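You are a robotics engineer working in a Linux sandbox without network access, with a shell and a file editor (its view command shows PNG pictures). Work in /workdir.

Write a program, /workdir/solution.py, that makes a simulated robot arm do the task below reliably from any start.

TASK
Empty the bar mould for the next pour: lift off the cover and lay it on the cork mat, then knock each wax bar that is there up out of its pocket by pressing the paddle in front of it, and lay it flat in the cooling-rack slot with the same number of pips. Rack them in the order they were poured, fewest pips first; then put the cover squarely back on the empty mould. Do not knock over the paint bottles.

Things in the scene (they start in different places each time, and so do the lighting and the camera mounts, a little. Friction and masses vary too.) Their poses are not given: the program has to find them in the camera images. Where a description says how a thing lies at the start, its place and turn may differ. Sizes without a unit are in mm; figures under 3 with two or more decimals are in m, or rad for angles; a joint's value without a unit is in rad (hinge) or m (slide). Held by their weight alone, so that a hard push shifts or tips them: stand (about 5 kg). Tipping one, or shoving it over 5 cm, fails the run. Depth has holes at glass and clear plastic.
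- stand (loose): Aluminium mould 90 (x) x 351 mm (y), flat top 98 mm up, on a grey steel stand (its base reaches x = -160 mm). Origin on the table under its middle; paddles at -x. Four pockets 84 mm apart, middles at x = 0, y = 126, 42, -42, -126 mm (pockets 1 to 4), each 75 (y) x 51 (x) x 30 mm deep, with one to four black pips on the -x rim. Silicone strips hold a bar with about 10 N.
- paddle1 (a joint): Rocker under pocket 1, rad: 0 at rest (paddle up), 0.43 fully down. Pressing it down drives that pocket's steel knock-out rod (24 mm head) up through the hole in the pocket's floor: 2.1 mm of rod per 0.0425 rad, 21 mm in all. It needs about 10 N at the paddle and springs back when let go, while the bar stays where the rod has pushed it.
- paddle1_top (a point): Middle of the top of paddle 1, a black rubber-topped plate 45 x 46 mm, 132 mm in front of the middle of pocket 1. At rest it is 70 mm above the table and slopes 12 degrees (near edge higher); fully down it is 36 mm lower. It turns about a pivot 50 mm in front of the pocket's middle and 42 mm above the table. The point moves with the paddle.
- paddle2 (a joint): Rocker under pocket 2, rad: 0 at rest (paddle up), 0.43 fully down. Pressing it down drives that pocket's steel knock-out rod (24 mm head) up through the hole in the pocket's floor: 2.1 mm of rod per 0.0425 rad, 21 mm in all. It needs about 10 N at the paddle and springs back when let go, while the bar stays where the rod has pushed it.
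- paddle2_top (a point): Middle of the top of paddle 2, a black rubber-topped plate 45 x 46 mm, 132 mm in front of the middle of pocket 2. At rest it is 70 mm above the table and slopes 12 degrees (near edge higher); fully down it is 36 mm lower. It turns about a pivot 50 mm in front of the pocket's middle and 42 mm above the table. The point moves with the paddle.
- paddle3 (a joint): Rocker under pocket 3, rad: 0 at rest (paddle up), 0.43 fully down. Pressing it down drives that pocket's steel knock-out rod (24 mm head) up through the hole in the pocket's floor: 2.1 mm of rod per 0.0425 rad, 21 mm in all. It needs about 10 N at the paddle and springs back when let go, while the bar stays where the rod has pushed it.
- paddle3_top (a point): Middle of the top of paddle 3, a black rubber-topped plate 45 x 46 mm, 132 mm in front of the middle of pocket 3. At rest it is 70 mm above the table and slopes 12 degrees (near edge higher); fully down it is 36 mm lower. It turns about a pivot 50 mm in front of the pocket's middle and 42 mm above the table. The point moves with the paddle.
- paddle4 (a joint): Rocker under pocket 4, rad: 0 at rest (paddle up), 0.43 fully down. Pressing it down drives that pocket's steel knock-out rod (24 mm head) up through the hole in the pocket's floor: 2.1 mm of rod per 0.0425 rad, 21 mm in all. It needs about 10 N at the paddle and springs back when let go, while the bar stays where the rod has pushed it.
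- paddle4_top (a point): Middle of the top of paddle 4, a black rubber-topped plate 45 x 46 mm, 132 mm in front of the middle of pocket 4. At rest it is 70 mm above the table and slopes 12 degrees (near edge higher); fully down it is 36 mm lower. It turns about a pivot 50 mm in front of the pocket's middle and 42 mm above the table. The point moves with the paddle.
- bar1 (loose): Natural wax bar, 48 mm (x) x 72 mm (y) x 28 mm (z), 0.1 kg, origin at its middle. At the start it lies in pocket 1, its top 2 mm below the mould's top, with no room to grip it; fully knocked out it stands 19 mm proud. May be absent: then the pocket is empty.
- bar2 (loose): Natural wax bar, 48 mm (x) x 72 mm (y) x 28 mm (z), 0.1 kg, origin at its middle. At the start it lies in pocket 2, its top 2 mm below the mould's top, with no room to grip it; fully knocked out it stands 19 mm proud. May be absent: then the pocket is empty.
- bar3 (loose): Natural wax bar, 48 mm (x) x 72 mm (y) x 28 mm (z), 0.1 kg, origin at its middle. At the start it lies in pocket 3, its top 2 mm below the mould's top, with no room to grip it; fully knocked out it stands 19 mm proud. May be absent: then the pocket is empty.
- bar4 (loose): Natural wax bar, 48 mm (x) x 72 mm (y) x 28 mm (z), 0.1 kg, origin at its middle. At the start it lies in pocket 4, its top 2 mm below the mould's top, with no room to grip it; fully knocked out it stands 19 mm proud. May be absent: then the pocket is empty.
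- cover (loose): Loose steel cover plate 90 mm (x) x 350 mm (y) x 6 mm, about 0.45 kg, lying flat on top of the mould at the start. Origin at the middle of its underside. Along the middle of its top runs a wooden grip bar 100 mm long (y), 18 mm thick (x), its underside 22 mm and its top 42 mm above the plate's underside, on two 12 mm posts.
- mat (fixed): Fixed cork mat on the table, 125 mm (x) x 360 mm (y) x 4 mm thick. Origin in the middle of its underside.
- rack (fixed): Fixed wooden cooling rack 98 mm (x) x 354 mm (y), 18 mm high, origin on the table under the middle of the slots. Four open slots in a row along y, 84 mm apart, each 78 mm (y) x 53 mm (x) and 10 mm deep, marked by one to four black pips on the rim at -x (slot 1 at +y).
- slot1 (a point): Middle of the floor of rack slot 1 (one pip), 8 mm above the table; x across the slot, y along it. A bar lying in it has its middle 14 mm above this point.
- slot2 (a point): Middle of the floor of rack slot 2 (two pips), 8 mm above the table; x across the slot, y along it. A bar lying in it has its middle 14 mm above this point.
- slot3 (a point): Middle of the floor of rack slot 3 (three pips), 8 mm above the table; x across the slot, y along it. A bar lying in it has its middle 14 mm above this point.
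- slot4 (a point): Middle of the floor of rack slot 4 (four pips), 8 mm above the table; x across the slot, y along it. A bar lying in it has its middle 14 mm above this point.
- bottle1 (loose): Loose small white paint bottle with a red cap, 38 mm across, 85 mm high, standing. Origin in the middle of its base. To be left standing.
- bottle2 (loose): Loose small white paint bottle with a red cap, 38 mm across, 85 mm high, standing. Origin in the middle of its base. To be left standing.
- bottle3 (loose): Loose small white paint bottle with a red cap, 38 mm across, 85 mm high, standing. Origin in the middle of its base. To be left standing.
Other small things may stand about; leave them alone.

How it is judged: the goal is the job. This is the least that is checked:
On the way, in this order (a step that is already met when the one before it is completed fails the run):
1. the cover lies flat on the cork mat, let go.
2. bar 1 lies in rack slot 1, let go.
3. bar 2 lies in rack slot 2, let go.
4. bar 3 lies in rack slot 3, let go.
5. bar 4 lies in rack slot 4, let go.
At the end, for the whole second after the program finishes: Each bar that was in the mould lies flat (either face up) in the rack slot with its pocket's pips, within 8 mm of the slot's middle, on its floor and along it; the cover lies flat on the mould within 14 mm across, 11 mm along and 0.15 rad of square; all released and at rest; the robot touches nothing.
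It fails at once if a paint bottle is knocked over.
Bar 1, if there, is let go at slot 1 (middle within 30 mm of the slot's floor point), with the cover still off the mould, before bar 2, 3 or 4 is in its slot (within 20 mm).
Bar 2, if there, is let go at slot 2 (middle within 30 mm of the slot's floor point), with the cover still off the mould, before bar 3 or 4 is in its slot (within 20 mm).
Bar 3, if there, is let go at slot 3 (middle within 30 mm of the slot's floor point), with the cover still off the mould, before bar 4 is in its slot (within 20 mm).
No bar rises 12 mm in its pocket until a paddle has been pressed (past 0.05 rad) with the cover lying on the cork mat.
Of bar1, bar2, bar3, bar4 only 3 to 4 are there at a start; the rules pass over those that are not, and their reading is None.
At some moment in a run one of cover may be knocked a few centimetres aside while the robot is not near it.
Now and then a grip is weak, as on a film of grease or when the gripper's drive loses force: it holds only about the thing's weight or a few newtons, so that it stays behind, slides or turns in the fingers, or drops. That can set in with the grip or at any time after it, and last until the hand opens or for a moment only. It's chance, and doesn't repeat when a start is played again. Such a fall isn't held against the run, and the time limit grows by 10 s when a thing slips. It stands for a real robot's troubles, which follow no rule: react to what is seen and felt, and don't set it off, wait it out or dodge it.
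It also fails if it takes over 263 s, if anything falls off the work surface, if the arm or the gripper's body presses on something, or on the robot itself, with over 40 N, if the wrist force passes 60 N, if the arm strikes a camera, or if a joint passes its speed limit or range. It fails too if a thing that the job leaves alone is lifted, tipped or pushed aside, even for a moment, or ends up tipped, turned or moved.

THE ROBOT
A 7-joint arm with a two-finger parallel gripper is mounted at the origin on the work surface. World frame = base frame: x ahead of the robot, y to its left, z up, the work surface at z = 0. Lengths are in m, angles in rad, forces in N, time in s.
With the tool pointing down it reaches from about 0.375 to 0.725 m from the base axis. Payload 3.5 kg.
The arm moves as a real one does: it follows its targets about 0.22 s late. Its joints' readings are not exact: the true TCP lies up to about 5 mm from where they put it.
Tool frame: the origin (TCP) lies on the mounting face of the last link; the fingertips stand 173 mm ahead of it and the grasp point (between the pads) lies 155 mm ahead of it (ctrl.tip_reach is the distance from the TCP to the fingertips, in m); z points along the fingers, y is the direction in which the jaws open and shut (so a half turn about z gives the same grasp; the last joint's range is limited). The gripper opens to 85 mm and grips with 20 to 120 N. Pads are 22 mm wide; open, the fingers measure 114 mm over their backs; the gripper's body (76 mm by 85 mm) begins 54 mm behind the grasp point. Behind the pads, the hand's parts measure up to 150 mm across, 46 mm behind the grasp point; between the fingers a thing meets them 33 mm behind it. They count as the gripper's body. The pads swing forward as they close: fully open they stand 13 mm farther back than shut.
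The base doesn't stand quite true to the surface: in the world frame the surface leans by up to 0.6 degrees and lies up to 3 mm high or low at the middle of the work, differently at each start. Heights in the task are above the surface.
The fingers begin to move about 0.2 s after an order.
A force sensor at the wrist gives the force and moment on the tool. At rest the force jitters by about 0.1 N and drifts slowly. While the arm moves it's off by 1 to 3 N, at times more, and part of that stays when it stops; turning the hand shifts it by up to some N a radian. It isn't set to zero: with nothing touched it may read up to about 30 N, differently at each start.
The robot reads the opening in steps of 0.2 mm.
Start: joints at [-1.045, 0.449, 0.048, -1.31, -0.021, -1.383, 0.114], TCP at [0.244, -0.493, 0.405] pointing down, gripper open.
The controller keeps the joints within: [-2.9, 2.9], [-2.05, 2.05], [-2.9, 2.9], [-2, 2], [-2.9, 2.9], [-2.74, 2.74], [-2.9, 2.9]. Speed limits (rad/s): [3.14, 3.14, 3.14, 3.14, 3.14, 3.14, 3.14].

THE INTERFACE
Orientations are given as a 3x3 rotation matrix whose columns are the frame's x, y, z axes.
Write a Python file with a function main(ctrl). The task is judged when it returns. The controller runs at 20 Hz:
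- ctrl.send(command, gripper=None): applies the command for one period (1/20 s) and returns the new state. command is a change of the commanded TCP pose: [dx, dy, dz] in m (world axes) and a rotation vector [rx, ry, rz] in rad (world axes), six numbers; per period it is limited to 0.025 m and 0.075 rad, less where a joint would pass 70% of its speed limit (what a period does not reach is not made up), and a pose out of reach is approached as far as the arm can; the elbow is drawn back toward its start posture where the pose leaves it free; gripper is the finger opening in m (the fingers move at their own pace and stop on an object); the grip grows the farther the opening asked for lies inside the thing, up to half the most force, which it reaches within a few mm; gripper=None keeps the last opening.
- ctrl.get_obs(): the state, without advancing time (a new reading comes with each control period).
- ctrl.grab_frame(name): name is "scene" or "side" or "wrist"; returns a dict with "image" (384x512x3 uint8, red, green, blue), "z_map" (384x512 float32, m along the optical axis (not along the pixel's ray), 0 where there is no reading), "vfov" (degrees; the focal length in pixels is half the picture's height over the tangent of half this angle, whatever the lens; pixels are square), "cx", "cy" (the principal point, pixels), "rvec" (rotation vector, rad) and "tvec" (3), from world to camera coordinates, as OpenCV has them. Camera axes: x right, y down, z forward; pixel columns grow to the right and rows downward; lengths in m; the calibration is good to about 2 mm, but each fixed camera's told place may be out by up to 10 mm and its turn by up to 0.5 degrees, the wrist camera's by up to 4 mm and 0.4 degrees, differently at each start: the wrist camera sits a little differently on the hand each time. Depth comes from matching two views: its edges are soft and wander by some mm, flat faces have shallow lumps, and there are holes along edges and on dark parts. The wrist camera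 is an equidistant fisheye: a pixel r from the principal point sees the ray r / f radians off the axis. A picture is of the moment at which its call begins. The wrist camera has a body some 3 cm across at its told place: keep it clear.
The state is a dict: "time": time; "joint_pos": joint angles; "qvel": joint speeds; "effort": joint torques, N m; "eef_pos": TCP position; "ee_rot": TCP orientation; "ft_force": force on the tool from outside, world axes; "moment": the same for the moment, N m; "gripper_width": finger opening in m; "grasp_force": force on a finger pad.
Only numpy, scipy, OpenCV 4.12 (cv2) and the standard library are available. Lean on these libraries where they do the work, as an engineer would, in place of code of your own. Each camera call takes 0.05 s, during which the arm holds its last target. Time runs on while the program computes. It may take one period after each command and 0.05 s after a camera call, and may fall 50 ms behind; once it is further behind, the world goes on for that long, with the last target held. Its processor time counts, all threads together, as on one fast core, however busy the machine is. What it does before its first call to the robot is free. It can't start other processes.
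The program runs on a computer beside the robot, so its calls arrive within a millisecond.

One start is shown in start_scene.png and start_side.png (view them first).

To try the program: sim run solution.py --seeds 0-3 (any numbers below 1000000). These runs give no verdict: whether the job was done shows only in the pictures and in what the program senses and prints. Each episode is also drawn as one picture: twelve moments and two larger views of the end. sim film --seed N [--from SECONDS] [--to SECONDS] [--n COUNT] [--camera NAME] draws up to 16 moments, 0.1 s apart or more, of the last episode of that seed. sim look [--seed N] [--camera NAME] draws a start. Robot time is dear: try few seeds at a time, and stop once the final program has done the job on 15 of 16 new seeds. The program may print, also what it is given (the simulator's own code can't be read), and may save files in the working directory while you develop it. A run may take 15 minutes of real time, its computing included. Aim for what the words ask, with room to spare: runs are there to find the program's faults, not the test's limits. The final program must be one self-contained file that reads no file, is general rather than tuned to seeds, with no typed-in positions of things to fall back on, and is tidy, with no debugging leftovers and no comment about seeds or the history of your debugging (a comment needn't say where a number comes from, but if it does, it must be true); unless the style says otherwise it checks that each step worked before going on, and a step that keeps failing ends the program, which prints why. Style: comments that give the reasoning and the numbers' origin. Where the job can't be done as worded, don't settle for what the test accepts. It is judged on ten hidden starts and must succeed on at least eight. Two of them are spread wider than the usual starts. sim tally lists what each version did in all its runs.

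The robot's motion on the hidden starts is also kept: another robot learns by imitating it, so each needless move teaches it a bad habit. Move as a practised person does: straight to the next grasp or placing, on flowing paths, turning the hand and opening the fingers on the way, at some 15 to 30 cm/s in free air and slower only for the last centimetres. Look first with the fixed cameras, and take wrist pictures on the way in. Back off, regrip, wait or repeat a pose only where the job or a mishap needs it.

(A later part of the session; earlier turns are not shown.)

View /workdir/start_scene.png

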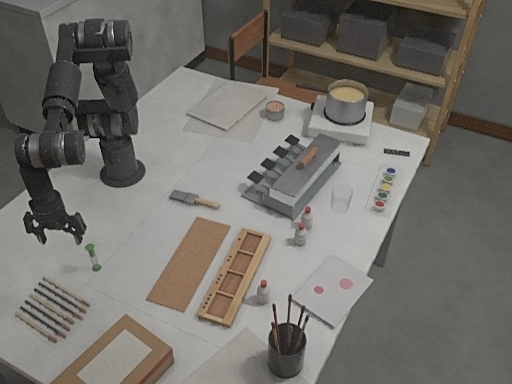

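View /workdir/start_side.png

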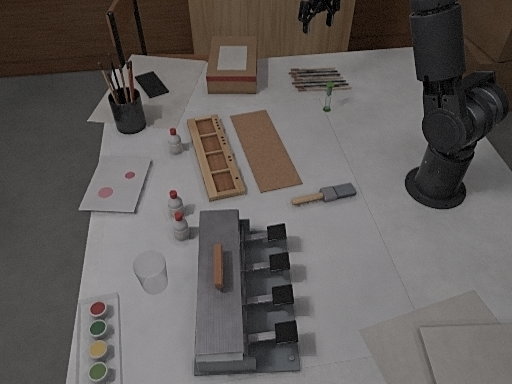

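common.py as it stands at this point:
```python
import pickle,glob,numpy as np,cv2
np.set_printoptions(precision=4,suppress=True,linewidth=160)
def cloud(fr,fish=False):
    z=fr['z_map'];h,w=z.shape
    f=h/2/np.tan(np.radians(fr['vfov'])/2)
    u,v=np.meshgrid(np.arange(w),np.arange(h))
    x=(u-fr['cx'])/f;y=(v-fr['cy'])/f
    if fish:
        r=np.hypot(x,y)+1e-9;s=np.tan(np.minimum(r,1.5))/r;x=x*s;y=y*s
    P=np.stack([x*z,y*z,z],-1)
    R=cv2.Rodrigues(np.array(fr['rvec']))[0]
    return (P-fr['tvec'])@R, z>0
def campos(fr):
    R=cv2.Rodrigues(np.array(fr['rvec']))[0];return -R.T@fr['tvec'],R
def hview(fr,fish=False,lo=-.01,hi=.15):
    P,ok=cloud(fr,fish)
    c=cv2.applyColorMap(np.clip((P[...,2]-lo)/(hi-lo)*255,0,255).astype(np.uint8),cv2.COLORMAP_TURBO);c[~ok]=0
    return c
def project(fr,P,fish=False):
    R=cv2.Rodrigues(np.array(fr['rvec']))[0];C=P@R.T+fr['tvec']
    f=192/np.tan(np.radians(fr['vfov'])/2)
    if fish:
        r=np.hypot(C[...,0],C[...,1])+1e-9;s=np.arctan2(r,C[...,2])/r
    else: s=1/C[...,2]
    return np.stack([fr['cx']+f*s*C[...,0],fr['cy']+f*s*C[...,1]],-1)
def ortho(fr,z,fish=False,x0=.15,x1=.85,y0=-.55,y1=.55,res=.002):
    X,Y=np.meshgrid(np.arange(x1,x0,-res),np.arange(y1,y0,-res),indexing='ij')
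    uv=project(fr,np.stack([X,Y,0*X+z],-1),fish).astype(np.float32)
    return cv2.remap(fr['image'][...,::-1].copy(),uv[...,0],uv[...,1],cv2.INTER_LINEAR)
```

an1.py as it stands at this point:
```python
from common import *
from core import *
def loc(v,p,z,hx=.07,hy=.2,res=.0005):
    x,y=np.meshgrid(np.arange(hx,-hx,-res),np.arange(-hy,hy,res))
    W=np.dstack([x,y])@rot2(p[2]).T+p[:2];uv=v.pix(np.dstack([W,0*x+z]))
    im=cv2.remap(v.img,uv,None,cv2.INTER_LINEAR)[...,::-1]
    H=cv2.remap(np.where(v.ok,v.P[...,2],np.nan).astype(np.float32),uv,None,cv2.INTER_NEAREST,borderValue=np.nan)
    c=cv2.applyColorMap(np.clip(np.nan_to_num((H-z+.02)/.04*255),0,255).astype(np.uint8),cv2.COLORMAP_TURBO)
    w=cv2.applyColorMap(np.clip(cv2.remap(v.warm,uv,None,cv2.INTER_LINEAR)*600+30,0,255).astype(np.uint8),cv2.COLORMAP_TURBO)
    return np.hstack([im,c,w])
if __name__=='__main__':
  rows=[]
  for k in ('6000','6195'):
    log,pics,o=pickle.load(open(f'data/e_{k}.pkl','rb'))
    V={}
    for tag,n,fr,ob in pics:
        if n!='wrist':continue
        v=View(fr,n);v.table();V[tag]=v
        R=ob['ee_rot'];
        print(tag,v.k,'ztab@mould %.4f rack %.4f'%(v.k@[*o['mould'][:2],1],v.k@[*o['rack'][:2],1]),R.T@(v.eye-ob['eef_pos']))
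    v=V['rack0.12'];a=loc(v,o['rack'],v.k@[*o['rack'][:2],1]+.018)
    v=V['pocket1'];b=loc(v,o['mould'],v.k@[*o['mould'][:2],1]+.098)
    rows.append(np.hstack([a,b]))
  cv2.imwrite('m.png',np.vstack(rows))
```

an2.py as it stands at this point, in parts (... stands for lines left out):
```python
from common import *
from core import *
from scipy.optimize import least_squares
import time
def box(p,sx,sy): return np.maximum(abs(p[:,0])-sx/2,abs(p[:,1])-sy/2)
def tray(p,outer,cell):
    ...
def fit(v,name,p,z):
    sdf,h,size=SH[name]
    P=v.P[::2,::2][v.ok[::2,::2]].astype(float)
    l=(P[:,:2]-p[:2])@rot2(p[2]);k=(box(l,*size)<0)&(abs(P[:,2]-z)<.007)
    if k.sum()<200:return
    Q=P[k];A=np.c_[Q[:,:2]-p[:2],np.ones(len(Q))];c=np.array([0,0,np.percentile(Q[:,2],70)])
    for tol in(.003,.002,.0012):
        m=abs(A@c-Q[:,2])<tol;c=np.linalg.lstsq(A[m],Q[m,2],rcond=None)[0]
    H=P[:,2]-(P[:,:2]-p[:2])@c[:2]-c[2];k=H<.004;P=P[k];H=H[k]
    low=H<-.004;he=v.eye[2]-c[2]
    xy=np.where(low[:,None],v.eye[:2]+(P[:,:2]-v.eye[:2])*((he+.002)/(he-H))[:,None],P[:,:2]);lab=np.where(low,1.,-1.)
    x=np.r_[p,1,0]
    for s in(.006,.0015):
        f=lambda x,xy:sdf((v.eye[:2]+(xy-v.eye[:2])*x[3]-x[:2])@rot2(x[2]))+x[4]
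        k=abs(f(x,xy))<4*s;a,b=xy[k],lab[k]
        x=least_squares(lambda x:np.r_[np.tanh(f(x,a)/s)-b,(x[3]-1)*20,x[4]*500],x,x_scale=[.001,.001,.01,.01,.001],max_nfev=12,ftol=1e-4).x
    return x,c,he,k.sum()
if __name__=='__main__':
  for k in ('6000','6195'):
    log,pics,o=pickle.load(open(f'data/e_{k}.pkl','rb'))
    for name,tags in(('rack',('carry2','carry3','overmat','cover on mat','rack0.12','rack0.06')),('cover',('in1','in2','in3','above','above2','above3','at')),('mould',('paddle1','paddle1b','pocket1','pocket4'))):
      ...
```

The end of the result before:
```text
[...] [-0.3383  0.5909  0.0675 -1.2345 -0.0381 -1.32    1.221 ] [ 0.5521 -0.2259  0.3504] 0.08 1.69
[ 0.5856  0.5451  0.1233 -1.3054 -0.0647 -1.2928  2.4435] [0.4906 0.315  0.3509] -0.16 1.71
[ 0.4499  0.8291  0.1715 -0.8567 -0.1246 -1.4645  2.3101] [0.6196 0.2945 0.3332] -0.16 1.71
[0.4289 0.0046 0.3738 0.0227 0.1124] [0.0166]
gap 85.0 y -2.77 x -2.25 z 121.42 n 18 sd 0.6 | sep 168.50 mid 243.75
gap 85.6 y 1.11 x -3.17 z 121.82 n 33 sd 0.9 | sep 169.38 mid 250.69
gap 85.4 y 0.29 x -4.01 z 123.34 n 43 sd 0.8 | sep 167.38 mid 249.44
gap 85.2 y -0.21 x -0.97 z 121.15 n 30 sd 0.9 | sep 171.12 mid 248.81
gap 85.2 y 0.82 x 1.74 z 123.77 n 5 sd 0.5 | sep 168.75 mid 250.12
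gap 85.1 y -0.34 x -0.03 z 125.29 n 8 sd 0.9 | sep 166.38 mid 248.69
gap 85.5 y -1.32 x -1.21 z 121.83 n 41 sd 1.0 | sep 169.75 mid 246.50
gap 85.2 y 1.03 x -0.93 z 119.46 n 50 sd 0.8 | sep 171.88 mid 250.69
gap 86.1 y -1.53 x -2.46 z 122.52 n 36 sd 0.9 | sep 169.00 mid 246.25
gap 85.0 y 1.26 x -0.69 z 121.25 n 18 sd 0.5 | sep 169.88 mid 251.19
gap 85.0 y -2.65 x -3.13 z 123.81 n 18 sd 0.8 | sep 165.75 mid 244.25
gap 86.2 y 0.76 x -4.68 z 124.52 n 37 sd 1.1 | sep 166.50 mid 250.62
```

```bash
cd /workdir; cat > solution.py <<'E'
"""Empty the bar mould: cover to the mat, bars knocked up and racked in order, cover back on.

The fixed cameras place everything to a centimetre or two. Wrist pictures taken on the way in
refine that to about a millimetre, by fitting known outlines to the depth, which does not depend
on the lighting. Whatever is carried is also measured in the hand, so the load and its target are
seen by the same camera and that camera's mounting error cancels.

Poses are 4x4 matrices. A thing's frame sits in the middle of its top face (the plate's top, for
the cover). The hand's frame sits at the shut fingertips, x across the jaws, z up the wrist, so a
grasp is simply the thing's frame lowered by the depth of the grip.
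"""
from collections import deque, namedtuple

import cv2
import numpy as np
from scipy.optimize import least_squares
from scipy.spatial import ConvexHull
from scipy.spatial.transform import Rotation

cv2.setNumThreads(1)

# ---- Sizes from the task description (m) ----
MOULD, MOULD_TOP = (0.090, 0.351), 0.098
RACK, RACK_TOP = (0.098, 0.354), 0.018
MAT, MAT_TOP = (0.125, 0.360), 0.004
COVER = (0.090, 0.350, 0.006)
HANDLE, HANDLE_TOP = (0.018, 0.100), 0.036      # the grip bar; its top above the plate's top
BAR, BAR_PROUD = (0.048, 0.072, 0.028), 0.019
POCKET = (0.051, 0.075)
SLOT = (0.053, 0.078, 0.010)
PITCH = 0.084
ROW = {1: 0.126, 2: 0.042, 3: -0.042, 4: -0.126}    # y of pocket and slot, by pips
PADDLE_X, PADDLE_UP = -0.132, 0.070
# Fully down, the paddle's middle is 34 mm up and it slopes 12 degrees, so the edge of the shut
# fingertips meets it about 1.5 mm higher.
PADDLE_DOWN = 0.0355
PIP_X, PIP_PITCH = -0.0375, 0.015               # the rack's pips, measured in wrist pictures

# ---- Choices ----
FREE_SPEED, NEAR_SPEED, TURN_SPEED = 0.27, 0.12, 1.0
# The arm is stiff (about 11 N/mm measured) and late, so contact has to be made slowly.
ENTRY_SPEED, FEEL_SPEED = 0.022, 0.008
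CLEARANCE = 0.020           # over obstacles; covers the rounding of the path's corners
BAR_GRIP = 0.014            # leaves the fingertips 5 mm over the mould and 4 mm over the rack
HANDLE_GRIP = 0.027         # the whole 20 mm grip bar on the pads, the tips 9 mm over the plate
SQUEEZE = 0.010             # asked inside the thing: full grip, and the jaws close up if it escapes
TRIES = 5
DT = 0.05


class Failure(Exception):
    """The job cannot go on."""


class Mishap(Exception):
    """A step went wrong in a way that looking again may put right."""


# ---------------------------------------------------------------- geometry

def pose(x=0.0, y=0.0, z=0.0, yaw=0.0, pitch=0.0, roll=0.0):
    matrix = np.eye(4)
    matrix[:3, :3] = Rotation.from_euler("ZYX", [yaw, pitch, roll]).as_matrix()
    matrix[:3, 3] = x, y, z
    return matrix


def coords(matrix):
    """The six numbers that pose() takes."""
    return np.r_[matrix[:3, 3], Rotation.from_matrix(matrix[:3, :3]).as_euler("ZYX")]


def pose_from_axes(origin, y_axis, z_axis):
    x_axis = np.cross(y_axis, z_axis)
    x_axis /= np.linalg.norm(x_axis)
    matrix = np.eye(4)
    matrix[:3] = np.c_[x_axis, np.cross(z_axis, x_axis), z_axis, origin]
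    return matrix


def to_local(points, frame):
    return (points - frame[:3, 3]) @ frame[:3, :3]


def to_world(points, frame):
    return points @ frame[:3, :3].T + frame[:3, 3]


def relative(frame, other):
    return np.linalg.inv(frame) @ other


def turned_like(frame, reference):
    """Bars and cover look the same after a half turn: take the turn nearer to the reference."""
    return frame if frame[:3, 0] @ reference[:3, 0] >= 0 else frame @ pose(yaw=np.pi)


def tilt(frame):
    return np.arccos(np.clip(frame[2, 2], -1, 1))


def box(points, size):
    """Signed distance to a centred rectangle, negative inside."""
    return np.maximum(abs(points[..., 0]) - size[0] / 2, abs(points[..., 1]) - size[1] / 2)


def cells(points, size):
    """Signed distance to the row of four pockets or slots."""
    middle = (np.clip(np.floor(points[:, 1] / PITCH), -2, 1) + 0.5) * PITCH
    return np.maximum(abs(points[:, 0]) - size[0] / 2, abs(points[:, 1] - middle) - size[1] / 2)


def sheet(size, step, z=0.0):
    """A grid of points over a centred rectangle, edges included."""
    x, y = (np.linspace(-s / 2, s / 2, int(np.ceil(s / step)) + 1) for s in size[:2])
    return np.stack(np.meshgrid(x, y, [z]), -1).reshape(-1, 3)


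def fit_plane(points, plane, tolerances):
    """Refine z = a x + b y + c on an ever narrower band of points; None if they are too few."""
    design = np.c_[points[:, :2], np.ones(len(points))]
    plane = np.asarray(plane, float)
    for tolerance in tolerances:
        error = points[:, 2] - design @ plane
        band = abs(error) < tolerance
        if band.sum() < 40:
            return None
        # The slight ridge keeps the old slope where only a narrow strip is in view.
        normal = design[band].T @ design[band] + np.diag([1e-5, 1e-5, 0]) * band.sum()
        plane = plane + np.linalg.solve(normal, design[band].T @ error[band])
    return plane


def plane_height(plane, points):
    return points[..., 0] * plane[0] + points[..., 1] * plane[1] + plane[2]


# ---------------------------------------------------------------- pictures

class View:
    """One picture as world points with colours, at every `stride`-th pixel."""

    _rays = {}

    def __init__(self, frame, name, stride=2, shift=(0.0, 0.0, 0.0)):
        self.fisheye = name == "wrist"
        self.stride = stride
        rows, columns = frame["z_map"].shape
        self.focal = rows / 2 / np.tan(np.radians(frame["vfov"]) / 2)
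        self.centre = np.array([frame["cx"], frame["cy"]])
        self.turn = cv2.Rodrigues(np.asarray(frame["rvec"], float))[0]
        self.eye = -self.turn.T @ frame["tvec"] + shift
        if name not in self._rays:
            xy = (np.dstack(np.meshgrid(range(columns), range(rows))) - self.centre) / self.focal
            if self.fisheye:
                angle = np.linalg.norm(xy, axis=2, keepdims=True) + 1e-9
                xy *= np.tan(angle) / angle
            self._rays[name] = np.dstack([xy, np.ones((rows, columns))])
        depth = frame["z_map"][::stride, ::stride]
        self.valid = depth > 0
        self.grid = self._rays[name][::stride, ::stride] * depth[..., None] @ self.turn + self.eye
        self.points = self.grid[self.valid]
        red, green, blue = cv2.split(frame["image"][::stride, ::stride].astype(np.float32))
        self.brightness = (red + green + blue) / 3
        # Wax, wood and cork have a warmth of 0.15 to 0.3; metal and the table stay near 0.
        self.warmth = (red - blue) / (red + blue + 10)
        # Yellowness is about 0.65 for wax, 0.35 for the grip bar and 0 for the bottles' caps.
        self.yellowness = (green - blue) / np.maximum(red - blue, 1)

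    def sample(self, layer, points):
        """A per-pixel layer's values where the world points appear; NaN outside the picture."""
        ray = (points - self.eye) @ self.turn.T
        if self.fisheye:
            off_axis = np.hypot(ray[..., 0], ray[..., 1]) + 1e-9
            scale = np.arctan2(off_axis, ray[..., 2]) / off_axis
        else:
            scale = 1 / ray[..., 2]
        pixels = (self.centre + self.focal * scale[..., None] * ray[..., :2]) / self.stride
        pixels = pixels.astype(np.float32).reshape(len(points), -1, 2)
        values = cv2.remap(layer.astype(np.float32), pixels, None, cv2.INTER_NEAREST,
                           borderValue=np.nan)
        return values.reshape(points.shape[:-1])

    def table(self):
        """The work surface as this picture has it: the plane of the low, uncoloured points."""
        points = self.grid[self.valid & (self.warmth < 0.09)][::5]
        points = points[(abs(points[:, 2]) < 0.035) & (box(points - [0.5, 0, 0], (0.7, 1.1)) < 0)]
        bands = (0.008, 0.004, 0.002, 0.002) if self.fisheye else (0.012, 0.008, 0.005)
        plane = fit_plane(points, [0, 0, np.median(points[:, 2])], bands) if len(points) else None
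        if plane is None:
            raise Failure("a camera cannot see the work surface")
        return plane

    def heights(self, table):
        return np.where(self.valid, self.grid[..., 2] - plane_height(table, self.grid), np.nan)

    def blobs(self, mask, least):
        """The points of each connected patch of the mask, largest first."""
        count, labels, stats, _ = cv2.connectedComponentsWithStats(
            (mask & self.valid).astype(np.uint8), connectivity=4)
        areas = stats[:, cv2.CC_STAT_AREA]
        order = sorted(range(1, count), key=lambda i: -areas[i])
        return [self.grid[labels == i] for i in order if areas[i] >= least]


class Survey:
    """What the two fixed cameras show at the start: rough places, and what else stands about."""

    STEP = 0.005
    X, Y = np.meshgrid(np.arange(0.2, 0.9, STEP), np.arange(-0.65, 0.65, STEP), indexing="ij")

    def __init__(self, views):
        self.tables = {name: view.table() for name, view in views.items()}
        heights = {name: view.heights(self.tables[name]) for name, view in views.items()}

        # Evidence maps from above: +1 for, -1 against, 0 where the camera cannot tell.
        slab, tinted, relief = {}, {}, {}
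        for name, view in views.items():
            seen = view.sample(heights[name], self._level(name, MOULD_TOP + COVER[2]))
            slab[name] = np.where(seen < 0.16, np.where(seen > 0.09, 1, -1), 0).astype(np.float32)
            low = self._level(name, (MAT_TOP + RACK_TOP) / 2)
            relief[name] = view.sample(heights[name], low)
            warmth = view.sample(view.warmth, low)
            warmth -= np.median(warmth[abs(relief[name]) < 0.006])
            tinted[name] = np.where(relief[name] < 0.035, np.clip((warmth - 0.09) / 0.04, -1, 1), 0)

        self.mould_in = self._find(slab, MOULD, "mould")
        # Mat and rack are alike in colour and size: find both, then the rack is the higher one.
        either = np.mean([MAT, RACK], axis=0)
        pair = []
        for _ in range(2):
            places = self._find(tinted, either, "mat and the rack")
            rises = []
            for name, place in places.items():
                edge = box(to_local(np.dstack([self.X, self.Y, 0 * self.X]), pose(*place)), either)
                inside = (edge < 0) & (tinted[name] > 0)
                rises.extend(relief[name][inside])
                tinted[name][edge < 0.005] = -1
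            pair.append((np.mean(rises), places))
        mat_in, rack_in = (places for _, places in sorted(pair, key=lambda item: item[0]))
        self.mould, self.mat, self.rack = (
            np.mean(list(places.values()), axis=0) for places in (self.mould_in, mat_in, rack_in))

        # Bottles and the like: all that stands 3 to 20 cm high, off the mould's stand.
        clutter = []
        for name, view in views.items():
            points = np.dstack([view.grid[..., :2], heights[name]])[::2, ::2].reshape(-1, 3)
            points = points[(points[:, 2] > 0.03) & (points[:, 2] < 0.2)]
            points = points[box(points - [0.55, 0, 0], (0.6, 1.2)) < 0]
            stand = pose(*self.mould_in[name]) @ pose(x=-0.058)
            clutter.append(points[box(to_local(points, stand), (0.21, MOULD[1])) > 0.02])
        self.clutter = np.unique(np.round(np.vstack(clutter), 2), axis=0)

    def _level(self, name, height):
        flat = np.dstack([self.X, self.Y])
        return np.dstack([flat, plane_height(self.tables[name], flat) + height])

    def _match(self, evidence, size, yaws, near=None):
        """Best place (x, y, 0, yaw) and score of a filled rectangle in an empty 2 cm border."""
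        span = np.arange(-43, 44) * self.STEP
        patch = np.dstack([*np.meshgrid(span, span, indexing="ij"), np.zeros((87, 87))])
        best = (-np.inf, None)
        for yaw in yaws:
            edge = box(to_local(patch, pose(yaw=yaw)), size)
            inner = np.clip(0.5 - edge / self.STEP, 0, 1)
            border = np.clip(0.5 - (edge - 0.02) / self.STEP, 0, 1) - inner
            kernel = (inner / inner.sum() - border / border.sum()) / 2
            score = cv2.filter2D(evidence.astype(np.float32), -1, kernel.astype(np.float32),
                                 borderType=cv2.BORDER_CONSTANT)
            if near is not None:
                score[np.hypot(self.X - near[0], self.Y - near[1]) > 0.04] = -1
            i = np.argmax(score)
            if score.flat[i] > best[0]:
                best = score.flat[i], np.array([self.X.flat[i], self.Y.flat[i], 0, yaw])
        return best

    def _find(self, evidence, size, what):
        """Search both cameras' evidence together, then settle the place in each camera."""
        score, rough = self._match(sum(evidence.values()) / 2, size, np.arange(-0.8, 0.81, 0.1))
        if score < 0.35:
            raise Failure(f"the fixed cameras cannot find the {what}")
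        yaws = rough[3] + np.arange(-0.06, 0.061, 0.02)
        return {name: self._match(layer, size, yaws, rough)[1] for name, layer in evidence.items()}

    def filled_pockets(self, views):
        """Pockets in which a camera sees wax, or into which neither can see."""
        filled = []
        for number, y in ROW.items():
            waxy = []
            for name, view in views.items():
                table = self.tables[name]
                spots = to_world(sheet((0.024, 0.040), 0.004) + [0, y, 0], pose(*self.mould_in[name]))
                spots[:, 2] = plane_height(table, spots) + MOULD_TOP
                clear = view.sample(view.heights(table), spots) < MOULD_TOP + 0.02
                if clear.mean() > 0.5:
                    waxy.append(np.median(view.sample(view.warmth, spots)[clear]) > 0.08)
            if not waxy or any(waxy):
                filled.append(number)
        return filled


# A model for refine(): the top face's size, the outline (a signed distance) at each level above
# that face, where the face is flat, and whether its edge shows by colour instead of by a step.
Shape = namedtuple("Shape", "size outlines flat by_colour", defaults=[False])


def block_shape(size, by_colour=False):
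    return Shape(size, {0.0: lambda p: box(p, size)}, lambda p: box(p, size), by_colour)


def rack_outline(points):
    return np.maximum(box(points, RACK), -cells(points, SLOT))


BAR_SHAPE = block_shape(BAR)
MAT_SHAPE = block_shape(MAT, by_colour=True)
RACK_SHAPE = Shape(RACK, {0.0: rack_outline}, rack_outline)
MOULD_SHAPE = Shape(MOULD, {0.0: lambda p: box(p, MOULD)},
                    lambda p: np.maximum(box(p, MOULD), -cells(p, POCKET)))
COVER_SHAPE = Shape(COVER, {0.0: lambda p: box(p, COVER), HANDLE_TOP: lambda p: box(p, HANDLE)},
                    lambda p: box(p, COVER))


def slice_at(points, eye, level):
    """Sort rays by what they meet at a level: returns xy, and -1 on a face or +1 past it.

    Rays stopped above the level say nothing and get 0. The 3 mm band is half the smallest step
    that has to be told apart, the 6 mm cover plate.
    """
    rise = points[:, 2] - level
    crossing = (eye[2] - level) / np.maximum(eye[2] - points[:, 2], 1e-3)
    xy = np.where((rise < -0.003)[:, None],
                  eye[:2] + (points[:, :2] - eye[:2]) * crossing[:, None], points[:, :2])
    return xy, np.where(rise < -0.003, 1.0, np.where(rise < 0.003, -1.0, 0.0))


def refine(view, frame, shape, rough=False):
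    """Fit a shape to a wrist picture, from a guess good to 6 mm (rough: 20 mm). None if it fails."""
    xy, _ = slice_at(to_local(view.points, frame), to_local(view.eye, frame), 0.0)
    near = np.flatnonzero(box(xy, shape.size) < (0.045 if rough else 0.02))
    near = near[::len(near) // 9000 + 1]
    world, warm = view.points[near], view.warmth[view.valid][near] > 0.11

    for stage, blur in enumerate((0.008, 0.003, 0.0012) if rough else (0.003, 0.0012)):
        # Height and slope from the top face. Its first height is a high percentile, as slot
        # floors and neighbouring faces lie a little lower.
        points = to_local(world, frame)
        on_face = (shape.flat(points) < -0.003) & (abs(points[:, 2]) < 0.010)
        face = points[on_face & warm if shape.by_colour else on_face]
        if len(face) < 100:
            return None
        start = np.percentile(face[:, 2], 75) if stage == 0 else 0.0
        plane = fit_plane(face, [0, 0, start], (0.004, 0.0025, 0.0015))
        if plane is None:
            return None
        frame = frame @ pose(z=plane[2], pitch=-np.arctan(plane[0]), roll=np.arctan(plane[1]))

        # Place and turn from the rays that pass near an edge.
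        points, eye = to_local(world, frame), to_local(view.eye, frame)
        edges = []
        for level, outline in shape.outlines.items():
            xy, side = slice_at(points, eye, level)
            if shape.by_colour:
                side = np.where(points[:, 2] < 0.003, np.where(warm, -1.0, 1.0), 0.0)
            used = np.flatnonzero((side != 0) & (abs(outline(xy)) < 4 * blur))
            used = used[::len(used) // 1200 + 1]
            edges.append((outline, xy[used], side[used]))
        sides = np.concatenate([side for _, _, side in edges])
        if min((sides > 0).sum(), (sides < 0).sum()) < 25:
            return None

        def residuals(x):
            # x: shift (mm), turn (0.01 rad), and the shrinkage (mm) that soft depth edges cause.
            # The last terms hold on to the guess wherever no edge is in view.
            cos, sin = np.cos(x[2] / 100), np.sin(x[2] / 100)
            turn = np.array([[cos, -sin], [sin, cos]])
            distance = np.concatenate([f((p - x[:2] / 1000) @ turn) for f, p, _ in edges])
            return np.r_[np.tanh((distance + x[3] / 1000) / blur) - sides,
                         x * [0.0008 / blur, 0.0008 / blur, 0.0008 / blur, 1.0]]

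        fit = least_squares(residuals, np.zeros(4), method="lm", ftol=1e-3, max_nfev=60)
        frame = frame @ pose(x=fit.x[0] / 1000, y=fit.x[1] / 1000, yaw=fit.x[2] / 100)

    # Accept only if the edges agree and hardly any ray passes through the face.
    xy, side = slice_at(to_local(world, frame), to_local(view.eye, frame), 0.0)
    inner = side[(shape.flat(xy) < -0.004) & (side != 0)]
    if np.mean(abs(fit.fun[:-4]) < 1) < 0.8 or len(inner) < 100 or np.mean(inner > 0) > 0.08:
        return None
    return frame


def find_cover(view, table, near, radius):
    """The cover, level or not, by its wooden grip bar."""
    wood = (view.warmth > 0.08) & (view.yellowness > 0.15) & (view.yellowness < 0.5)
    close = np.linalg.norm(view.grid[..., :2] - near[:2], axis=2) < radius
    for blob in view.blobs(wood & close & (view.heights(table) > 0.024), 40)[:3]:
        # The colour bleeds onto the plate: keep the points nearer the camera than that.
        along = np.linalg.svd(blob - blob.mean(axis=0), full_matrices=False)[2][0]
        up = np.array([0, 0, 1.0]) - along * along[2]
        up /= np.linalg.norm(up)
        top = blob[blob @ up > np.percentile(blob @ up, 80) - 0.006]
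        along = np.linalg.svd(top - top.mean(axis=0), full_matrices=False)[2][0]
        up = np.array([0, 0, 1.0]) - along * along[2]
        ridge = pose_from_axes(top.mean(axis=0), along, up / np.linalg.norm(up))
        around = view.points[np.linalg.norm(view.points - ridge[:3, 3], axis=1) < 0.1][::4]

        def support(frame):
            points = to_local(around, frame)
            return np.sum((abs(points[:, 2]) < 0.004) & (box(points, COVER) < 0))

        # The bar is too narrow to show its roll; the plate under it does.
        guess = max((ridge @ pose(pitch=roll) @ pose(z=-HANDLE_TOP)
                     for roll in np.arange(-0.9, 0.91, 0.1)), key=support)
        cover = refine(view, guess, COVER_SHAPE, rough=True)
        if cover is not None:
            return cover
    return None


def find_bar(view, mask):
    """A bar lying any way up among the masked pixels: its top face's frame and its size."""
    rng = np.random.default_rng(0)
    for blob in view.blobs(mask & (view.warmth > 0.09) & (view.yellowness > 0.48), 60)[:3]:
        # The upward face with the most points on it, by sampling triples.
        some = blob[::len(blob) // 600 + 1]
        a, b, c = some[rng.integers(len(some), size=(3, 200))]
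        normals = np.cross(b - a, c - a)
        normals /= np.copysign(np.linalg.norm(normals, axis=1) + 1e-12, normals[:, 2])[:, None]
        votes = (abs(some @ normals.T - np.sum(a * normals, axis=1)) < 0.0015).sum(axis=0)
        best = np.argmax(votes * (normals[:, 2] > 0.68))
        face = pose_from_axes(a[best], [0, 1, 0], normals[best])
        points = to_local(blob, face)
        flat = (points[abs(points[:, 2]) < 0.002, :2] * 1000).astype(np.float32)
        if len(flat) < 30:
            continue
        (x, y), extent, angle = cv2.minAreaRect(flat)
        yaw = np.radians(angle) + (np.pi / 2 if extent[0] > extent[1] else 0)
        guess = face @ pose(x / 1000, y / 1000, yaw=yaw)
        narrow, wide, thin = BAR
        for size in sorted([BAR, (thin, wide, narrow), (thin, narrow, wide)],
                           key=lambda s: np.linalg.norm(np.sort(extent) / 1000 - s[:2])):
            frame = refine(view, guess, block_shape(size))
            if frame is not None:
                return frame, size
    return None


def pips_face_robot(view, rack):
    """Whether the rack's pips run as described, not half a turn round; None if they do not show."""
    pips = np.array([[PIP_X, y + (i - (number - 1) / 2) * PIP_PITCH, 0]
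                     for number, y in ROW.items() for i in range(number)])
    darkness = []
    for frame in (rack, rack @ pose(yaw=np.pi)):
        on, beside = (to_world(pips + [0, dy, 0], frame) for dy in (0, PIP_PITCH / 2))
        visible = abs(view.sample(view.grid[..., 2], beside) - beside[:, 2]) < 0.005
        ratio = view.sample(view.brightness, on) / (view.sample(view.brightness, beside) + 1)
        darkness.append(np.sum(visible & (ratio < 0.7)))
    return None if abs(darkness[0] - darkness[1]) < 3 else darkness[0] > darkness[1]


# ---------------------------------------------------------------- motion

class Arm:
    """Runs a lead point along waypoints and commands its moving average, which rounds the corners.

    Waypoints may be replaced or shifted at any moment without a jerk.
    """

    # Tool axes in the hand's frame.
    TOOL = np.array([[0.0, -1, 0], [-1, 0, 0], [0, 0, -1]])
    SMOOTHING = 6
    # Share of a step command carried out after each period: a 0.1 s delay, then two lags of
    # 0.10 s and 0.04 s, as fitted to logged moves.
    _t = np.maximum(np.arange(17) * DT - 0.1, 0)
    _done = 1 - (0.10 * np.exp(-_t / 0.10) - 0.04 * np.exp(-_t / 0.04)) / 0.06
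    RESPONSE = np.diff(_done) / _done[-1]

    def __init__(self, ctrl):
        self.ctrl = ctrl
        self.obs = ctrl.get_obs()
        self.sent = self.obs["eef_pos"].copy(), self.obs["ee_rot"].copy()
        self.lead = self.unwound(self.hand)
        self.trail = deque([self.lead] * self.SMOOTHING, self.SMOOTHING)
        self.targets = deque([self.lead] * len(self.RESPONSE), len(self.RESPONSE))
        self.forces = deque([self.obs["ft_force"]] * 9, 9)
        self.path = []              # (coords, speed) still to be visited
        self.sag = np.zeros(6)      # how far the arm settles from what it is told
        self.pressing = False
        self.opening = None
        self.held_width = None

    @property
    def hand(self):
        matrix = np.eye(4)
        matrix[:3, :3] = self.obs["ee_rot"] @ self.TOOL
        matrix[:3, 3] = self.obs["eef_pos"] + self.obs["ee_rot"][:, 2] * self.ctrl.tip_reach
        return matrix

    @staticmethod
    def last_joint(hand):
        """Joint 7 for a hand pose: 1.7 rad + bearing - yaw, as logged with the tool down."""
        angle = 1.7 + np.arctan2(hand[1, 3], hand[0, 3]) - np.arctan2(hand[1, 0], hand[0, 0])
        return (angle + np.pi) % (2 * np.pi) - np.pi

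    @classmethod
    def unwound(cls, hand):
        """Coordinates whose yaw can be interpolated without winding joint 7 through its stop."""
        numbers = coords(hand)
        numbers[3] = 1.7 + np.arctan2(numbers[1], numbers[0]) - cls.last_joint(hand)
        return numbers

    @staticmethod
    def _duration(change, speed):
        return max(np.linalg.norm(change[:3]) / speed, np.linalg.norm(change[3:]) / TURN_SPEED)

    def time_left(self):
        """Until the lead point arrives; the hand is some 0.37 s behind it."""
        starts = [self.lead] + [point for point, _ in self.path]
        return sum(self._duration(b - a, speed) for a, (b, speed) in zip(starts, self.path))

    def add(self, hand, speed):
        self.path.append((self.unwound(hand), speed))

    def shift(self, old, new):
        change = coords(new) - coords(old)
        change[3] = (change[3] + np.pi) % (2 * np.pi) - np.pi
        self.lead = self.lead + change
        self.path = [(point + change, speed) for point, speed in self.path]

    def _advance(self):
        time = DT
        while self.path and time > 0:
            point, speed = self.path[0]
            needed = self._duration(point - self.lead, speed)
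            if needed <= time:
                self.lead = self.path.pop(0)[0]
            else:
                self.lead = self.lead + (point - self.lead) * time / needed
            time -= needed
        self.trail.appendleft(self.lead)

    def step(self):
        """One control period, making up for one that a picture took."""
        missed = round((self.ctrl.get_obs()["time"] - self.obs["time"]) / DT)
        self.targets.extendleft([self.targets[0]] * missed)
        for _ in range(1 + min(missed, 1)):
            self._advance()
        self.targets.appendleft(np.mean(self.trail, axis=0))

        hand = pose(*(self.targets[0] - self.sag))
        turn = hand[:3, :3] @ self.TOOL
        move = hand[:3, 3] - turn[:, 2] * self.ctrl.tip_reach - self.sent[0]
        spin = Rotation.from_matrix(turn @ self.sent[1].T).as_rotvec()
        move *= 0.0245 / max(np.linalg.norm(move), 0.0245)      # the controller's limits per period
        spin *= 0.074 / max(np.linalg.norm(spin), 0.074)
        self.obs = self.ctrl.send(np.r_[move, spin], self.opening)
        self.sent = self.sent[0] + move, Rotation.from_rotvec(spin).as_matrix() @ self.sent[1]
        self.forces.appendleft(self.obs["ft_force"])

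        if not self.pressing:
            self._learn_sag()
        if self.held_width and self.obs["gripper_width"] < self.held_width - 0.004:
            self.held_width = None
            self.path = []
            raise Mishap("it slipped out of the fingers")
        if not self.pressing and np.linalg.norm(self.force_rise()) > 25:
            self.recoil()
            self.forces.extend([self.obs["ft_force"]] * 9)
            raise Mishap("the hand met something")

    def _learn_sag(self):
        """Integrate away the millimetre or so by which the arm misses its target."""
        expected = self.RESPONSE @ np.array(self.targets)
        error = coords(self.hand) - expected
        error[3] = (error[3] + np.pi) % (2 * np.pi) - np.pi
        lag = abs(self.targets[0] - expected) * [1, 1, 1, 0.2, 0.2, 0.2]
        # The response model is trusted little at speed, unless the error is too large to be its own.
        trust = 1 / (1 + (lag / 0.005) ** 2 + (np.linalg.norm(lag) / 0.025) ** 2)
        if np.linalg.norm(error[:3]) > 0.005 + 0.25 * np.linalg.norm(lag):
            trust = 1
        self.sag += 0.08 * trust * error

    def force_rise(self):
        """Change of wrist force over the last 0.3 s, which is free of the sensor's offset."""
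        return self.forces[0] - np.median(list(self.forces)[4:], axis=0)

    def recoil(self):
        """Stop at once: the target runs ahead of the hand, so it is pulled back to the hand."""
        self.path = []
        self.lead = self.lead.copy()
        self.lead[:3] = self.hand[:3, 3] + [0, 0, 0.001]
        self.trail.extend([self.lead] * self.SMOOTHING)

    def run(self, until, timeout):
        """Step until the condition holds; False if the time runs out first."""
        deadline = self.obs["time"] + timeout
        while not until():
            if self.obs["time"] >= deadline:
                return False
            self.step()
        return True

    def run_to(self, time_left):
        self.run(lambda: self.time_left() <= time_left, self.time_left() + 2)

    def wait(self, time):
        self.run(lambda: False, time - DT / 2)

    def arrive(self, tolerance):
        def there():
            return not self.path and np.linalg.norm(self.hand[:3, 3] - self.lead[:3]) < tolerance
        return self.run(there, self.time_left() + 1.2)

    def run_to_contact(self, felt):
        """Follow the path down until contact is felt; False if it ends without any."""
        self.pressing = True
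        touched = self.run(felt, self.time_left() + 0.35)
        if touched:
            self.recoil()
        return touched


def pad_setback(width):
    """The pads swing back as they open: 13 mm at 85 mm, on a roughly square law."""
    return 0.013 * (width / 0.085) ** 2


# ---------------------------------------------------------------- the job

class Job:
    def __init__(self, ctrl):
        self.ctrl = ctrl
        self.arm = Arm(ctrl)
        self.survey = Survey(self.fixed_views(stride=1))
        self.camera_error = self.calibrate_wrist_camera()
        self.table = self.wrist_view().table()
        self.mould = self.on_table(self.survey.mould, MOULD_TOP)
        self.rack = self.on_table(self.survey.rack, RACK_TOP)
        self.mat = self.on_table(self.survey.mat, MAT_TOP)
        self.cover = self.mould @ pose(z=COVER[2])
        self.measured = set()       # those of mould, rack and mat that the wrist camera has seen
        self.rack_as_described = None
        self.in_mould, self.racked = list(ROW), []
        self.bar, self.bar_size = None, BAR         # the bar being worked on, while out of the hand
        self.load, self.load_size = None, None      # what is carried, in the hand's frame

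    # ---- looking

    def fixed_views(self, stride=2):
        return {name: View(self.ctrl.grab_frame(name), name, stride) for name in ("scene", "side")}

    def calibrate_wrist_camera(self):
        """The camera's mounting error in tool axes, from where it sees the open pads."""
        obs = self.ctrl.get_obs()
        view = View(self.ctrl.grab_frame("wrist"), "wrist", stride=1)
        x, y, z = ((view.points - obs["eef_pos"]) @ obs["ee_rot"]).T
        half = obs["gripper_width"] / 2

        def middle(values):
            return np.median(values) if len(values) >= 5 else 0.0

        # The pads' inner faces lie either side of y = 0. Their flank towards the camera reads
        # x = 9.5 mm and their rear ledge z = 122.5 mm, on average over many mountings.
        pads = (z > 0.130) & (z < 0.155)
        dy = np.mean([middle(y[pads & (abs(x) < 0.005) & (abs(y - at) < 0.006)] - at)
                      for at in (-half, half)])
        backing = abs(abs(y - dy) - half - 0.003) < 0.002
        dx = middle(x[pads & backing & (x > 0.004)] - 0.0095)
        dz = middle(z[backing & (abs(x - dx) < 0.007) & (abs(z - 0.1225) < 0.006)] - 0.1225)
        return np.array([dx, dy, dz])

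    def wrist_view(self):
        """A wrist picture, carrying the hand's pose at that moment."""
        obs = self.ctrl.get_obs()
        view = View(self.ctrl.grab_frame("wrist"), "wrist", shift=-obs["ee_rot"] @ self.camera_error)
        view.hand = self.arm.hand_at(obs)
        return view

    def on_table(self, place, height):
        x, y, _, yaw = place[:4]
        return pose(x, y, plane_height(self.table, np.array([x, y])) + height, yaw)

    def measure(self, view, name, shape, height):
        """Update the mould, rack or mat from a wrist picture."""
        first = name not in self.measured
        guess = getattr(self, name)
        if first:
            guess = self.on_table(coords(guess), height)
        found = refine(view, guess, shape, rough=first)
        if found is None or tilt(found) > 0.04:
            return False
        setattr(self, name, found)
        self.measured.add(name)
        return True

    def see_mould(self, view):
        return self.measure(view, "mould", MOULD_SHAPE, MOULD_TOP)

    def see_rack(self, view):
        seen = self.measure(view, "rack", RACK_SHAPE, RACK_TOP)
        if seen and self.rack_as_described is None:
            self.rack_as_described = pips_face_robot(view, self.rack)
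        return seen

    def see_cover(self, view, radius=0.15):
        """The cover may have been knocked aside at any time, so it is always sought afresh."""
        found = find_cover(view, self.table, self.cover[:3, 3], radius)
        if found is None:
            found = refine(view, self.cover, COVER_SHAPE, rough=True)
        if found is not None:
            self.cover = turned_like(found, self.cover)
        return found is not None

    def see_bar(self, view):
        found = refine(view, self.bar, block_shape(self.bar_size))
        if found is None:
            found, size = find_bar(view, self.near(view, self.bar, 0.07)) or (None, None)
            if size != self.bar_size:
                return False
        self.bar = turned_like(found, self.bar)
        return True

    def see_load(self, view):
        """Measure the load in the hand, as it may have slid or turned there."""
        guess = view.hand @ self.load
        is_cover = self.load_size == COVER
        found = refine(view, guess, COVER_SHAPE if is_cover else block_shape(self.load_size))
        if found is None and is_cover:
            found = find_cover(view, self.table, guess[:3, 3], 0.1)
        elif found is None:
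            found, size = find_bar(view, self.near(view, guess, 0.07)) or (None, None)
            found = found if size == self.load_size else None
        if found is not None:
            self.load = relative(view.hand, turned_like(found, guess))

    def near(self, view, frame, radius):
        """Pixels that might show the bar in work: near a place, over the rack, on no other bar."""
        mask = np.linalg.norm(view.grid - frame[:3, 3], axis=2) < radius
        mask &= view.heights(self.table) > RACK_TOP + 0.004
        others = [self.mould @ pose(y=ROW[n]) for n in self.in_mould]
        for other in others + [self.slot(n) for n in self.racked]:
            points = to_local(view.grid[mask], other)
            mask[mask] = (box(points, BAR) > 0.005) | (points[:, 2] > 0.003)
        return mask

    def slot(self, number):
        """Where the top face of a bar lying in that slot is."""
        y = -ROW[number] if self.rack_as_described is False else ROW[number]
        return self.rack @ pose(y=y, z=BAR[2] - SLOT[2])

    # ---- moving

    def obstacles(self):
        """Points on top of everything that the hand and its load have to pass over."""
        tops = [to_world(sheet(MOULD, 0.03), self.mould),
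                to_world(sheet((0.045, 0.3), 0.03) + [PADDLE_X, 0, PADDLE_UP + 0.005 - MOULD_TOP],
                         self.mould),
                to_world(sheet(RACK, 0.03), self.rack)]
        tops += [to_world(sheet(BAR, 0.03), self.slot(n)) for n in self.racked]
        if self.load_size != COVER:
            tops += [to_world(sheet(COVER, 0.03), self.cover),
                     to_world(sheet(HANDLE, 0.03, HANDLE_TOP), self.cover)]
        if self.bar is not None:
            tops.append(to_world(sheet(self.bar_size, 0.03), self.bar))
        clutter = self.survey.clutter.copy()
        clutter[:, 2] += plane_height(self.table, clutter) + 0.01     # thin caps read low
        return np.vstack(tops + [clutter])

    def route(self, goal):
        """Head for the goal on the tightest arc over all that lies on the way."""
        start, end = self.arm.lead, self.arm.unwound(goal)
        # The hand's parts are 150 x 76 mm; the load may reach farther, and hangs lower.
        reach, hang = np.array([0.150, 0.100]), 0.0
        if self.load is not None:
            corners = to_world(np.vstack([sheet(self.load_size, 1, z) for z in (0, -self.load_size[2])]),
                               self.load)
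            reach = np.maximum(reach, 2 * abs(corners[:, :2]).max(axis=0) + 0.04)
            hang = max(-(corners @ frame[2, :3]).min() for frame in (pose(*start), goal))
        tops = self.obstacles()
        share = np.linspace(0, 1, 21)
        line = start + share[:, None] * (end - start)
        dx, dy = (tops[:, i] - line[:, i, None] for i in (0, 1))
        cos, sin = np.cos(line[:, 3:4]), np.sin(line[:, 3:4])
        under = (abs(dx * cos + dy * sin) < reach[0] / 2) & (abs(dy * cos - dx * sin) < reach[1] / 2)
        floor = np.where(under, tops[:, 2], 0).max(axis=1) + hang + CLEARANCE
        line[:, 2] = np.maximum(line[:, 2], floor)

        # The upper convex hull of that profile; two points far below close the figure.
        hull = ConvexHull(np.r_[np.c_[share, line[:, 2]], [[0, -1], [1, -1]]]).vertices
        crest = sorted(i for i in hull if i < len(share))
        rise = line[0, 2] - start[2]
        self.arm.path = [(line[0], NEAR_SPEED if rise < 0.04 else 0.2)]
        self.arm.path += [(line[i], FREE_SPEED) for i in crest[1:]] + [(end, 0.18)]

    def approach(self, aim, look, hover, what):
        """Travel to `hover` above aim(), correcting from wrist pictures taken on the way in.

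        Returns with the hand still under way, so that the descent follows without a stop.
        """
        arm, lift = self.arm, pose(z=hover)
        goal = aim()
        self.route(goal @ lift)
        seen = False
        for attempt, time_left in enumerate((0.6, 0.1, 0, 0, 0)):
            if attempt >= 2:
                if seen:
                    return goal
                arm.wait(0.3)
            arm.run_to(time_left)
            seen = look(self.wrist_view())
            old, goal = goal, aim()
            if np.linalg.norm((goal - old)[:3, 3]) < 0.02 and tilt(relative(old, goal)) < 0.1:
                arm.shift(old @ lift, goal @ lift)
            else:
                self.route(goal @ lift)
                seen = False
        raise Mishap(f"the wrist camera cannot make out the {what}")

    def last_look(self, goal, aim, look):
        """One more picture from close by, early in the descent."""
        self.arm.wait(0.15)
        look(self.wrist_view())
        new = aim()
        if np.linalg.norm((new - goal)[:3, 3]) > 0.008 or tilt(relative(goal, new)) > 0.1:
            self.arm.path = []
            raise Mishap("things moved at the last moment")
        self.arm.shift(goal, new)
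        return new

    def handedness(self, grasp, release):
        """Of a grasp's two half turns, the one with less turning that keeps joint 7 in range."""
        def cost(turn):
            joints = np.array([Arm.last_joint(grasp @ turn), Arm.last_joint(release @ turn)])
            now = Arm.last_joint(pose(*self.arm.lead))
            return (abs(joints[0] - now) + abs(joints[1] - joints[0])
                    + 100 * max(abs(joints).max() - 2.8, 0))
        return min((pose(), pose(yaw=np.pi)), key=cost)

    def pick(self, where, look, offset, size, width, opening, what):
        """Grip the thing at where(), with the hand at `offset` in its frame."""
        arm = self.arm

        def aim():
            return where() @ offset

        goal = self.approach(aim, look, 0.04, what)
        arm.add(goal, NEAR_SPEED)
        self.last_look(goal, aim, look)
        # The fingers start 0.2 s late, by when the hand has covered the last few millimetres.
        arm.arrive(0.006)
        arm.opening = width - SQUEEZE
        arm.pressing = True
        arm.run(lambda: arm.obs["gripper_width"] < width + 0.002, 1.0)
        arm.wait(0.1)
        arm.pressing = False
        if abs(arm.obs["gripper_width"] - width) > 0.004:
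            raise Mishap(f"the fingers did not close on the {what}")
        arm.held_width = arm.obs["gripper_width"]
        self.load, self.load_size = relative(arm.hand, where()), size
        self.load[0, 3] = 0         # the jaws centre it

    def put(self, where, look, sink, what):
        """Lower the load to where() until it rests; `sink` is how far it enters a recess."""
        arm = self.arm

        def aim():
            return turned_like(where(), pose(*arm.lead) @ self.load) @ np.linalg.inv(self.load)

        def look_at_both(view):
            self.see_load(view)
            arm.step()
            return look(view)

        for _ in range(3):
            goal = self.approach(aim, look_at_both, sink + 0.025, what)
            arm.add(pose(z=sink + 0.004) @ goal, 0.08)
            arm.add(pose(z=0.0005) @ goal, ENTRY_SPEED)
            arm.add(pose(z=-0.004) @ goal, FEEL_SPEED)
            goal = self.last_look(goal, aim, look_at_both)
            # The sensor is off by up to 3 N in motion.
            arm.run_to_contact(lambda: arm.force_rise()[2] > 4)
            short = arm.hand[2, 3] - goal[2, 3]
            if short < 0.006:
                return
            print(f"touched {short * 1000:.0f} mm too high over the {what}; lifting to aim again")
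            arm.pressing = False
        raise Mishap(f"the load does not go down onto the {what}")

    def release(self, opening, meanwhile=None):
        """Open the fingers, start upwards and return a picture of what was left behind."""
        arm = self.arm
        width, arm.held_width, arm.opening = arm.obs["gripper_width"], None, opening
        arm.step()
        if meanwhile:
            meanwhile()
        arm.run(lambda: arm.obs["gripper_width"] > width + 0.001, 0.6)
        arm.pressing = False
        self.load = self.load_size = None
        arm.path = []
        arm.add(pose(*arm.lead) @ pose(z=0.04), 0.15)
        arm.run_to(0.1)
        return self.wrist_view()

    def stand_back(self):
        """After a mishap: let go, and rise to where the wrist camera sees all round the spot."""
        arm = self.arm
        x, y, z, yaw = arm.lead[:4]
        arm.held_width, arm.pressing, arm.opening = None, False, 0.085
        self.load = self.load_size = None
        arm.path = []
        arm.run(lambda: arm.obs["gripper_width"] > 0.055, 0.8)
        arm.add(pose(x, y, max(z, 0.19), yaw), 0.2)
        arm.arrive(0.01)
        return self.wrist_view()

    # ---- the cover

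    def move_cover(self, where, look, what, meanwhile=None):
        def in_place():
            x, y, z, yaw = coords(relative(where(), turned_like(self.cover, where())))[:4]
            # Along, about half what the mould allows; the rest is left for the measuring error.
            return abs(x) < 0.008 and abs(y) < 0.006 and abs(z) < 0.004 and abs(yaw) < 0.04

        for _ in range(TRIES):
            try:
                offset = pose(z=HANDLE_TOP - HANDLE_GRIP)
                offset = offset @ self.handedness(self.cover, turned_like(where(), self.cover))
                self.arm.opening = 0.055
                self.pick(lambda: self.cover, self.see_cover_and_table, offset, COVER, HANDLE[0],
                          0.055, "cover")
                self.put(where, look, 0.0, what)
                self.cover = self.arm.hand @ self.load
                if self.see_cover(self.release(0.055, meanwhile)) and in_place():
                    return
                print(f"the cover does not lie squarely on the {what}")
            except Mishap as mishap:
                print(f"cover: {mishap}")
                if self.load is not None:
                    self.cover = self.arm.hand @ self.load
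                self.see_cover(self.stand_back(), radius=0.35)
        raise Failure(f"could not lay the cover on the {what}")

    def see_cover_and_table(self, view):
        if not self.measured:
            self.table = view.table()
        return self.see_cover(view)

    def cover_to_mat(self):
        def look(view):
            self.see_rack(view)
            self.arm.step()
            return self.measure(view, "mat", MAT_SHAPE, MAT_TOP) or "mat" in self.measured

        def count_bars():
            self.in_mould = self.survey.filled_pockets(self.fixed_views())

        self.move_cover(lambda: self.mat @ pose(z=COVER[2]), look, "mat", count_bars)

    def cover_to_mould(self):
        # The cover hides most of the mould, which was measured while the bars were knocked out.
        self.move_cover(lambda: self.mould @ pose(z=COVER[2]), lambda view: True, "mould")

    # ---- the bars

    def knock_out(self, number):
        """Press the pocket's paddle right down with shut fingers."""
        arm = self.arm
        pocket = self.mould @ pose(y=ROW[number])
        turn = self.handedness(pocket, turned_like(self.slot(number), pocket))

        def aim():
            return self.mould @ pose(PADDLE_X, ROW[number], PADDLE_UP - MOULD_TOP) @ turn

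        def look(view):
            arm.opening = 0.0
            return self.see_mould(view)

        goal = self.approach(aim, look, 0.025, "mould")
        # The paddle's middle swings 4 mm outwards on its way down.
        bottom = goal @ turn @ pose(x=-0.003, z=PADDLE_DOWN - PADDLE_UP) @ turn
        arm.add(goal, NEAR_SPEED)
        arm.add(bottom @ pose(z=0.005), 0.08)
        arm.add(bottom, ENTRY_SPEED)
        free = np.median(arm.forces, axis=0)[2]
        # The paddle takes about 10 N; twice that is its stop.
        arm.run_to_contact(lambda: arm.obs["ft_force"][2] - free > 20 or
                           not arm.path and arm.hand[2, 3] < bottom[2, 3] + 0.002)
        arm.path = []
        arm.add(goal, 0.2)
        arm.run_to(0)
        arm.pressing = False
        self.bar, self.bar_size = self.mould @ pose(y=ROW[number], z=BAR_PROUD), BAR

    def rack_bar(self, number):
        self.in_mould.remove(number)
        self.knock_out(number)
        for _ in range(TRIES):
            try:
                self.arm.opening = 0.068
                offset = pose(z=-BAR_GRIP - pad_setback(BAR[0]))
                offset = offset @ self.handedness(self.bar, turned_like(self.slot(number), self.bar))
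                self.pick(lambda: self.bar, self.see_bar, offset, BAR, BAR[0], 0.068, "bar")
                self.bar = None
                self.put(lambda: self.slot(number), self.see_rack, SLOT[2], "rack")
                self.bar = self.arm.hand @ self.load
                seen = self.see_bar(self.release(0.060))
                error = relative(self.slot(number), self.bar)
                if seen and np.linalg.norm(error[:2, 3]) < 0.006 and error[2, 3] < 0.003 and tilt(error) < 0.06:
                    self.bar = None
                    self.racked.append(number)
                    return
                print(f"bar {number} is not seated")
            except Mishap as mishap:
                print(f"bar {number}: {mishap}")
                view = self.stand_back()
                found = find_bar(view, self.near(view, view.hand, 0.5))
                if not found:
                    raise Failure("lost")
                self.bar, self.bar_size = found
        raise Failure(f"could not rack bar {number}")

    def run(self):
        self.cover_to_mat()
        for number in list(self.in_mould):
            self.rack_bar(number)
        self.cover_to_mould()
        self.arm.arrive(0.003)


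def main(ctrl):
    try:
        Job(ctrl).run()
        print("done: the bars are racked and the cover is back on the mould")
    except (Failure, Mishap) as reason:
        print(f"stopped: {reason}")
E
python3 - <<'E'
s=open('/workdir/solution.py').read()
s=s.replace('''    @property
    def hand(self):
        matrix = np.eye(4)
        matrix[:3, :3] = self.obs["ee_rot"] @ self.TOOL
        matrix[:3, 3] = self.obs["eef_pos"] + self.obs["ee_rot"][:, 2] * self.ctrl.tip_reach
        return matrix
''','''    def hand_at(self, obs):
        matrix = np.eye(4)
        matrix[:3, :3] = obs["ee_rot"] @ self.TOOL
        matrix[:3, 3] = obs["eef_pos"] + obs["ee_rot"][:, 2] * self.ctrl.tip_reach
        return matrix

    @property
    def hand(self):
        return self.hand_at(self.obs)
''')
open('/workdir/solution.py','w').write(s)
E
cat > t1.py <<'E'
from common import *
from solution import *
import time
for f in sorted(glob.glob('data/s_*')):
    d=pickle.load(open(f,'rb'));t=time.process_time()
    s=Survey({n:View(d[n],n,1) for n in ('scene','side')});print(round(time.process_time()-t,2),s.mould,s.mat,s.rack,len(s.clutter))
rng=np.random.default_rng(0)
for k in ('6000','6195'):
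    log,pics,o=pickle.load(open(f'data/e_{k}.pkl','rb'))
    s=Survey({n:View(fr,n,1) for tag,n,fr,ob in pics[:2]});print('filled',s.filled_pockets({n:View(fr,n) for tag,n,fr,ob in pics[-2:]}))
    V={tag:View(fr,n) for tag,n,fr,ob in pics if n=='wrist'};tb=V['in2'].table();print(tb,V['start'].table(),V['above'].table())
    for name,sh,h,tags in(('rack',RACK_SHAPE,.018,('carry','carry2','carry3','overmat','cover on mat','rack0.12','rack0.06')),('mat',MAT_SHAPE,.004,('carry','carry2','overmat','cover on mat')),('mould',MOULD_SHAPE,.098,('paddle1','paddle1b','pocket1','pocket4'))):
        for tag in tags:
            R=[];t=time.time()
            for i in range(8):
                p=getattr(s,name)+rng.uniform(-1,1,4)*[.015,.015,0,.04];p[2]=plane_height(tb,p)+h
                r=refine(V[tag],pose(*p),sh,True)
                if r is not None:R.append(coords(r)*1000);last=r
            print(name,'%-13s'%tag,len(R),*((np.mean(R,0).round(1),np.std(R,0).round(1)) if R else ()),'%.3f'%((time.time()-t)/8),pips_face_robot(V[tag],last) if name=='rack' and R else '')
    for tag in('in1','in2','in3','above','above2','at','carry','overmat','cover on mat','rack0.12','rack0.06'):
        t=time.time();r=find_cover(V[tag],tb,V[tag].eye,.35);print('cover %-13s'%tag,None if r is None else (coords(turned_like(r,pose()))*1000).round(1),'%.3f'%(time.time()-t))
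E
OMP_NUM_THREADS=1 OPENBLAS_NUM_THREADS=1 python3 t1.py
```

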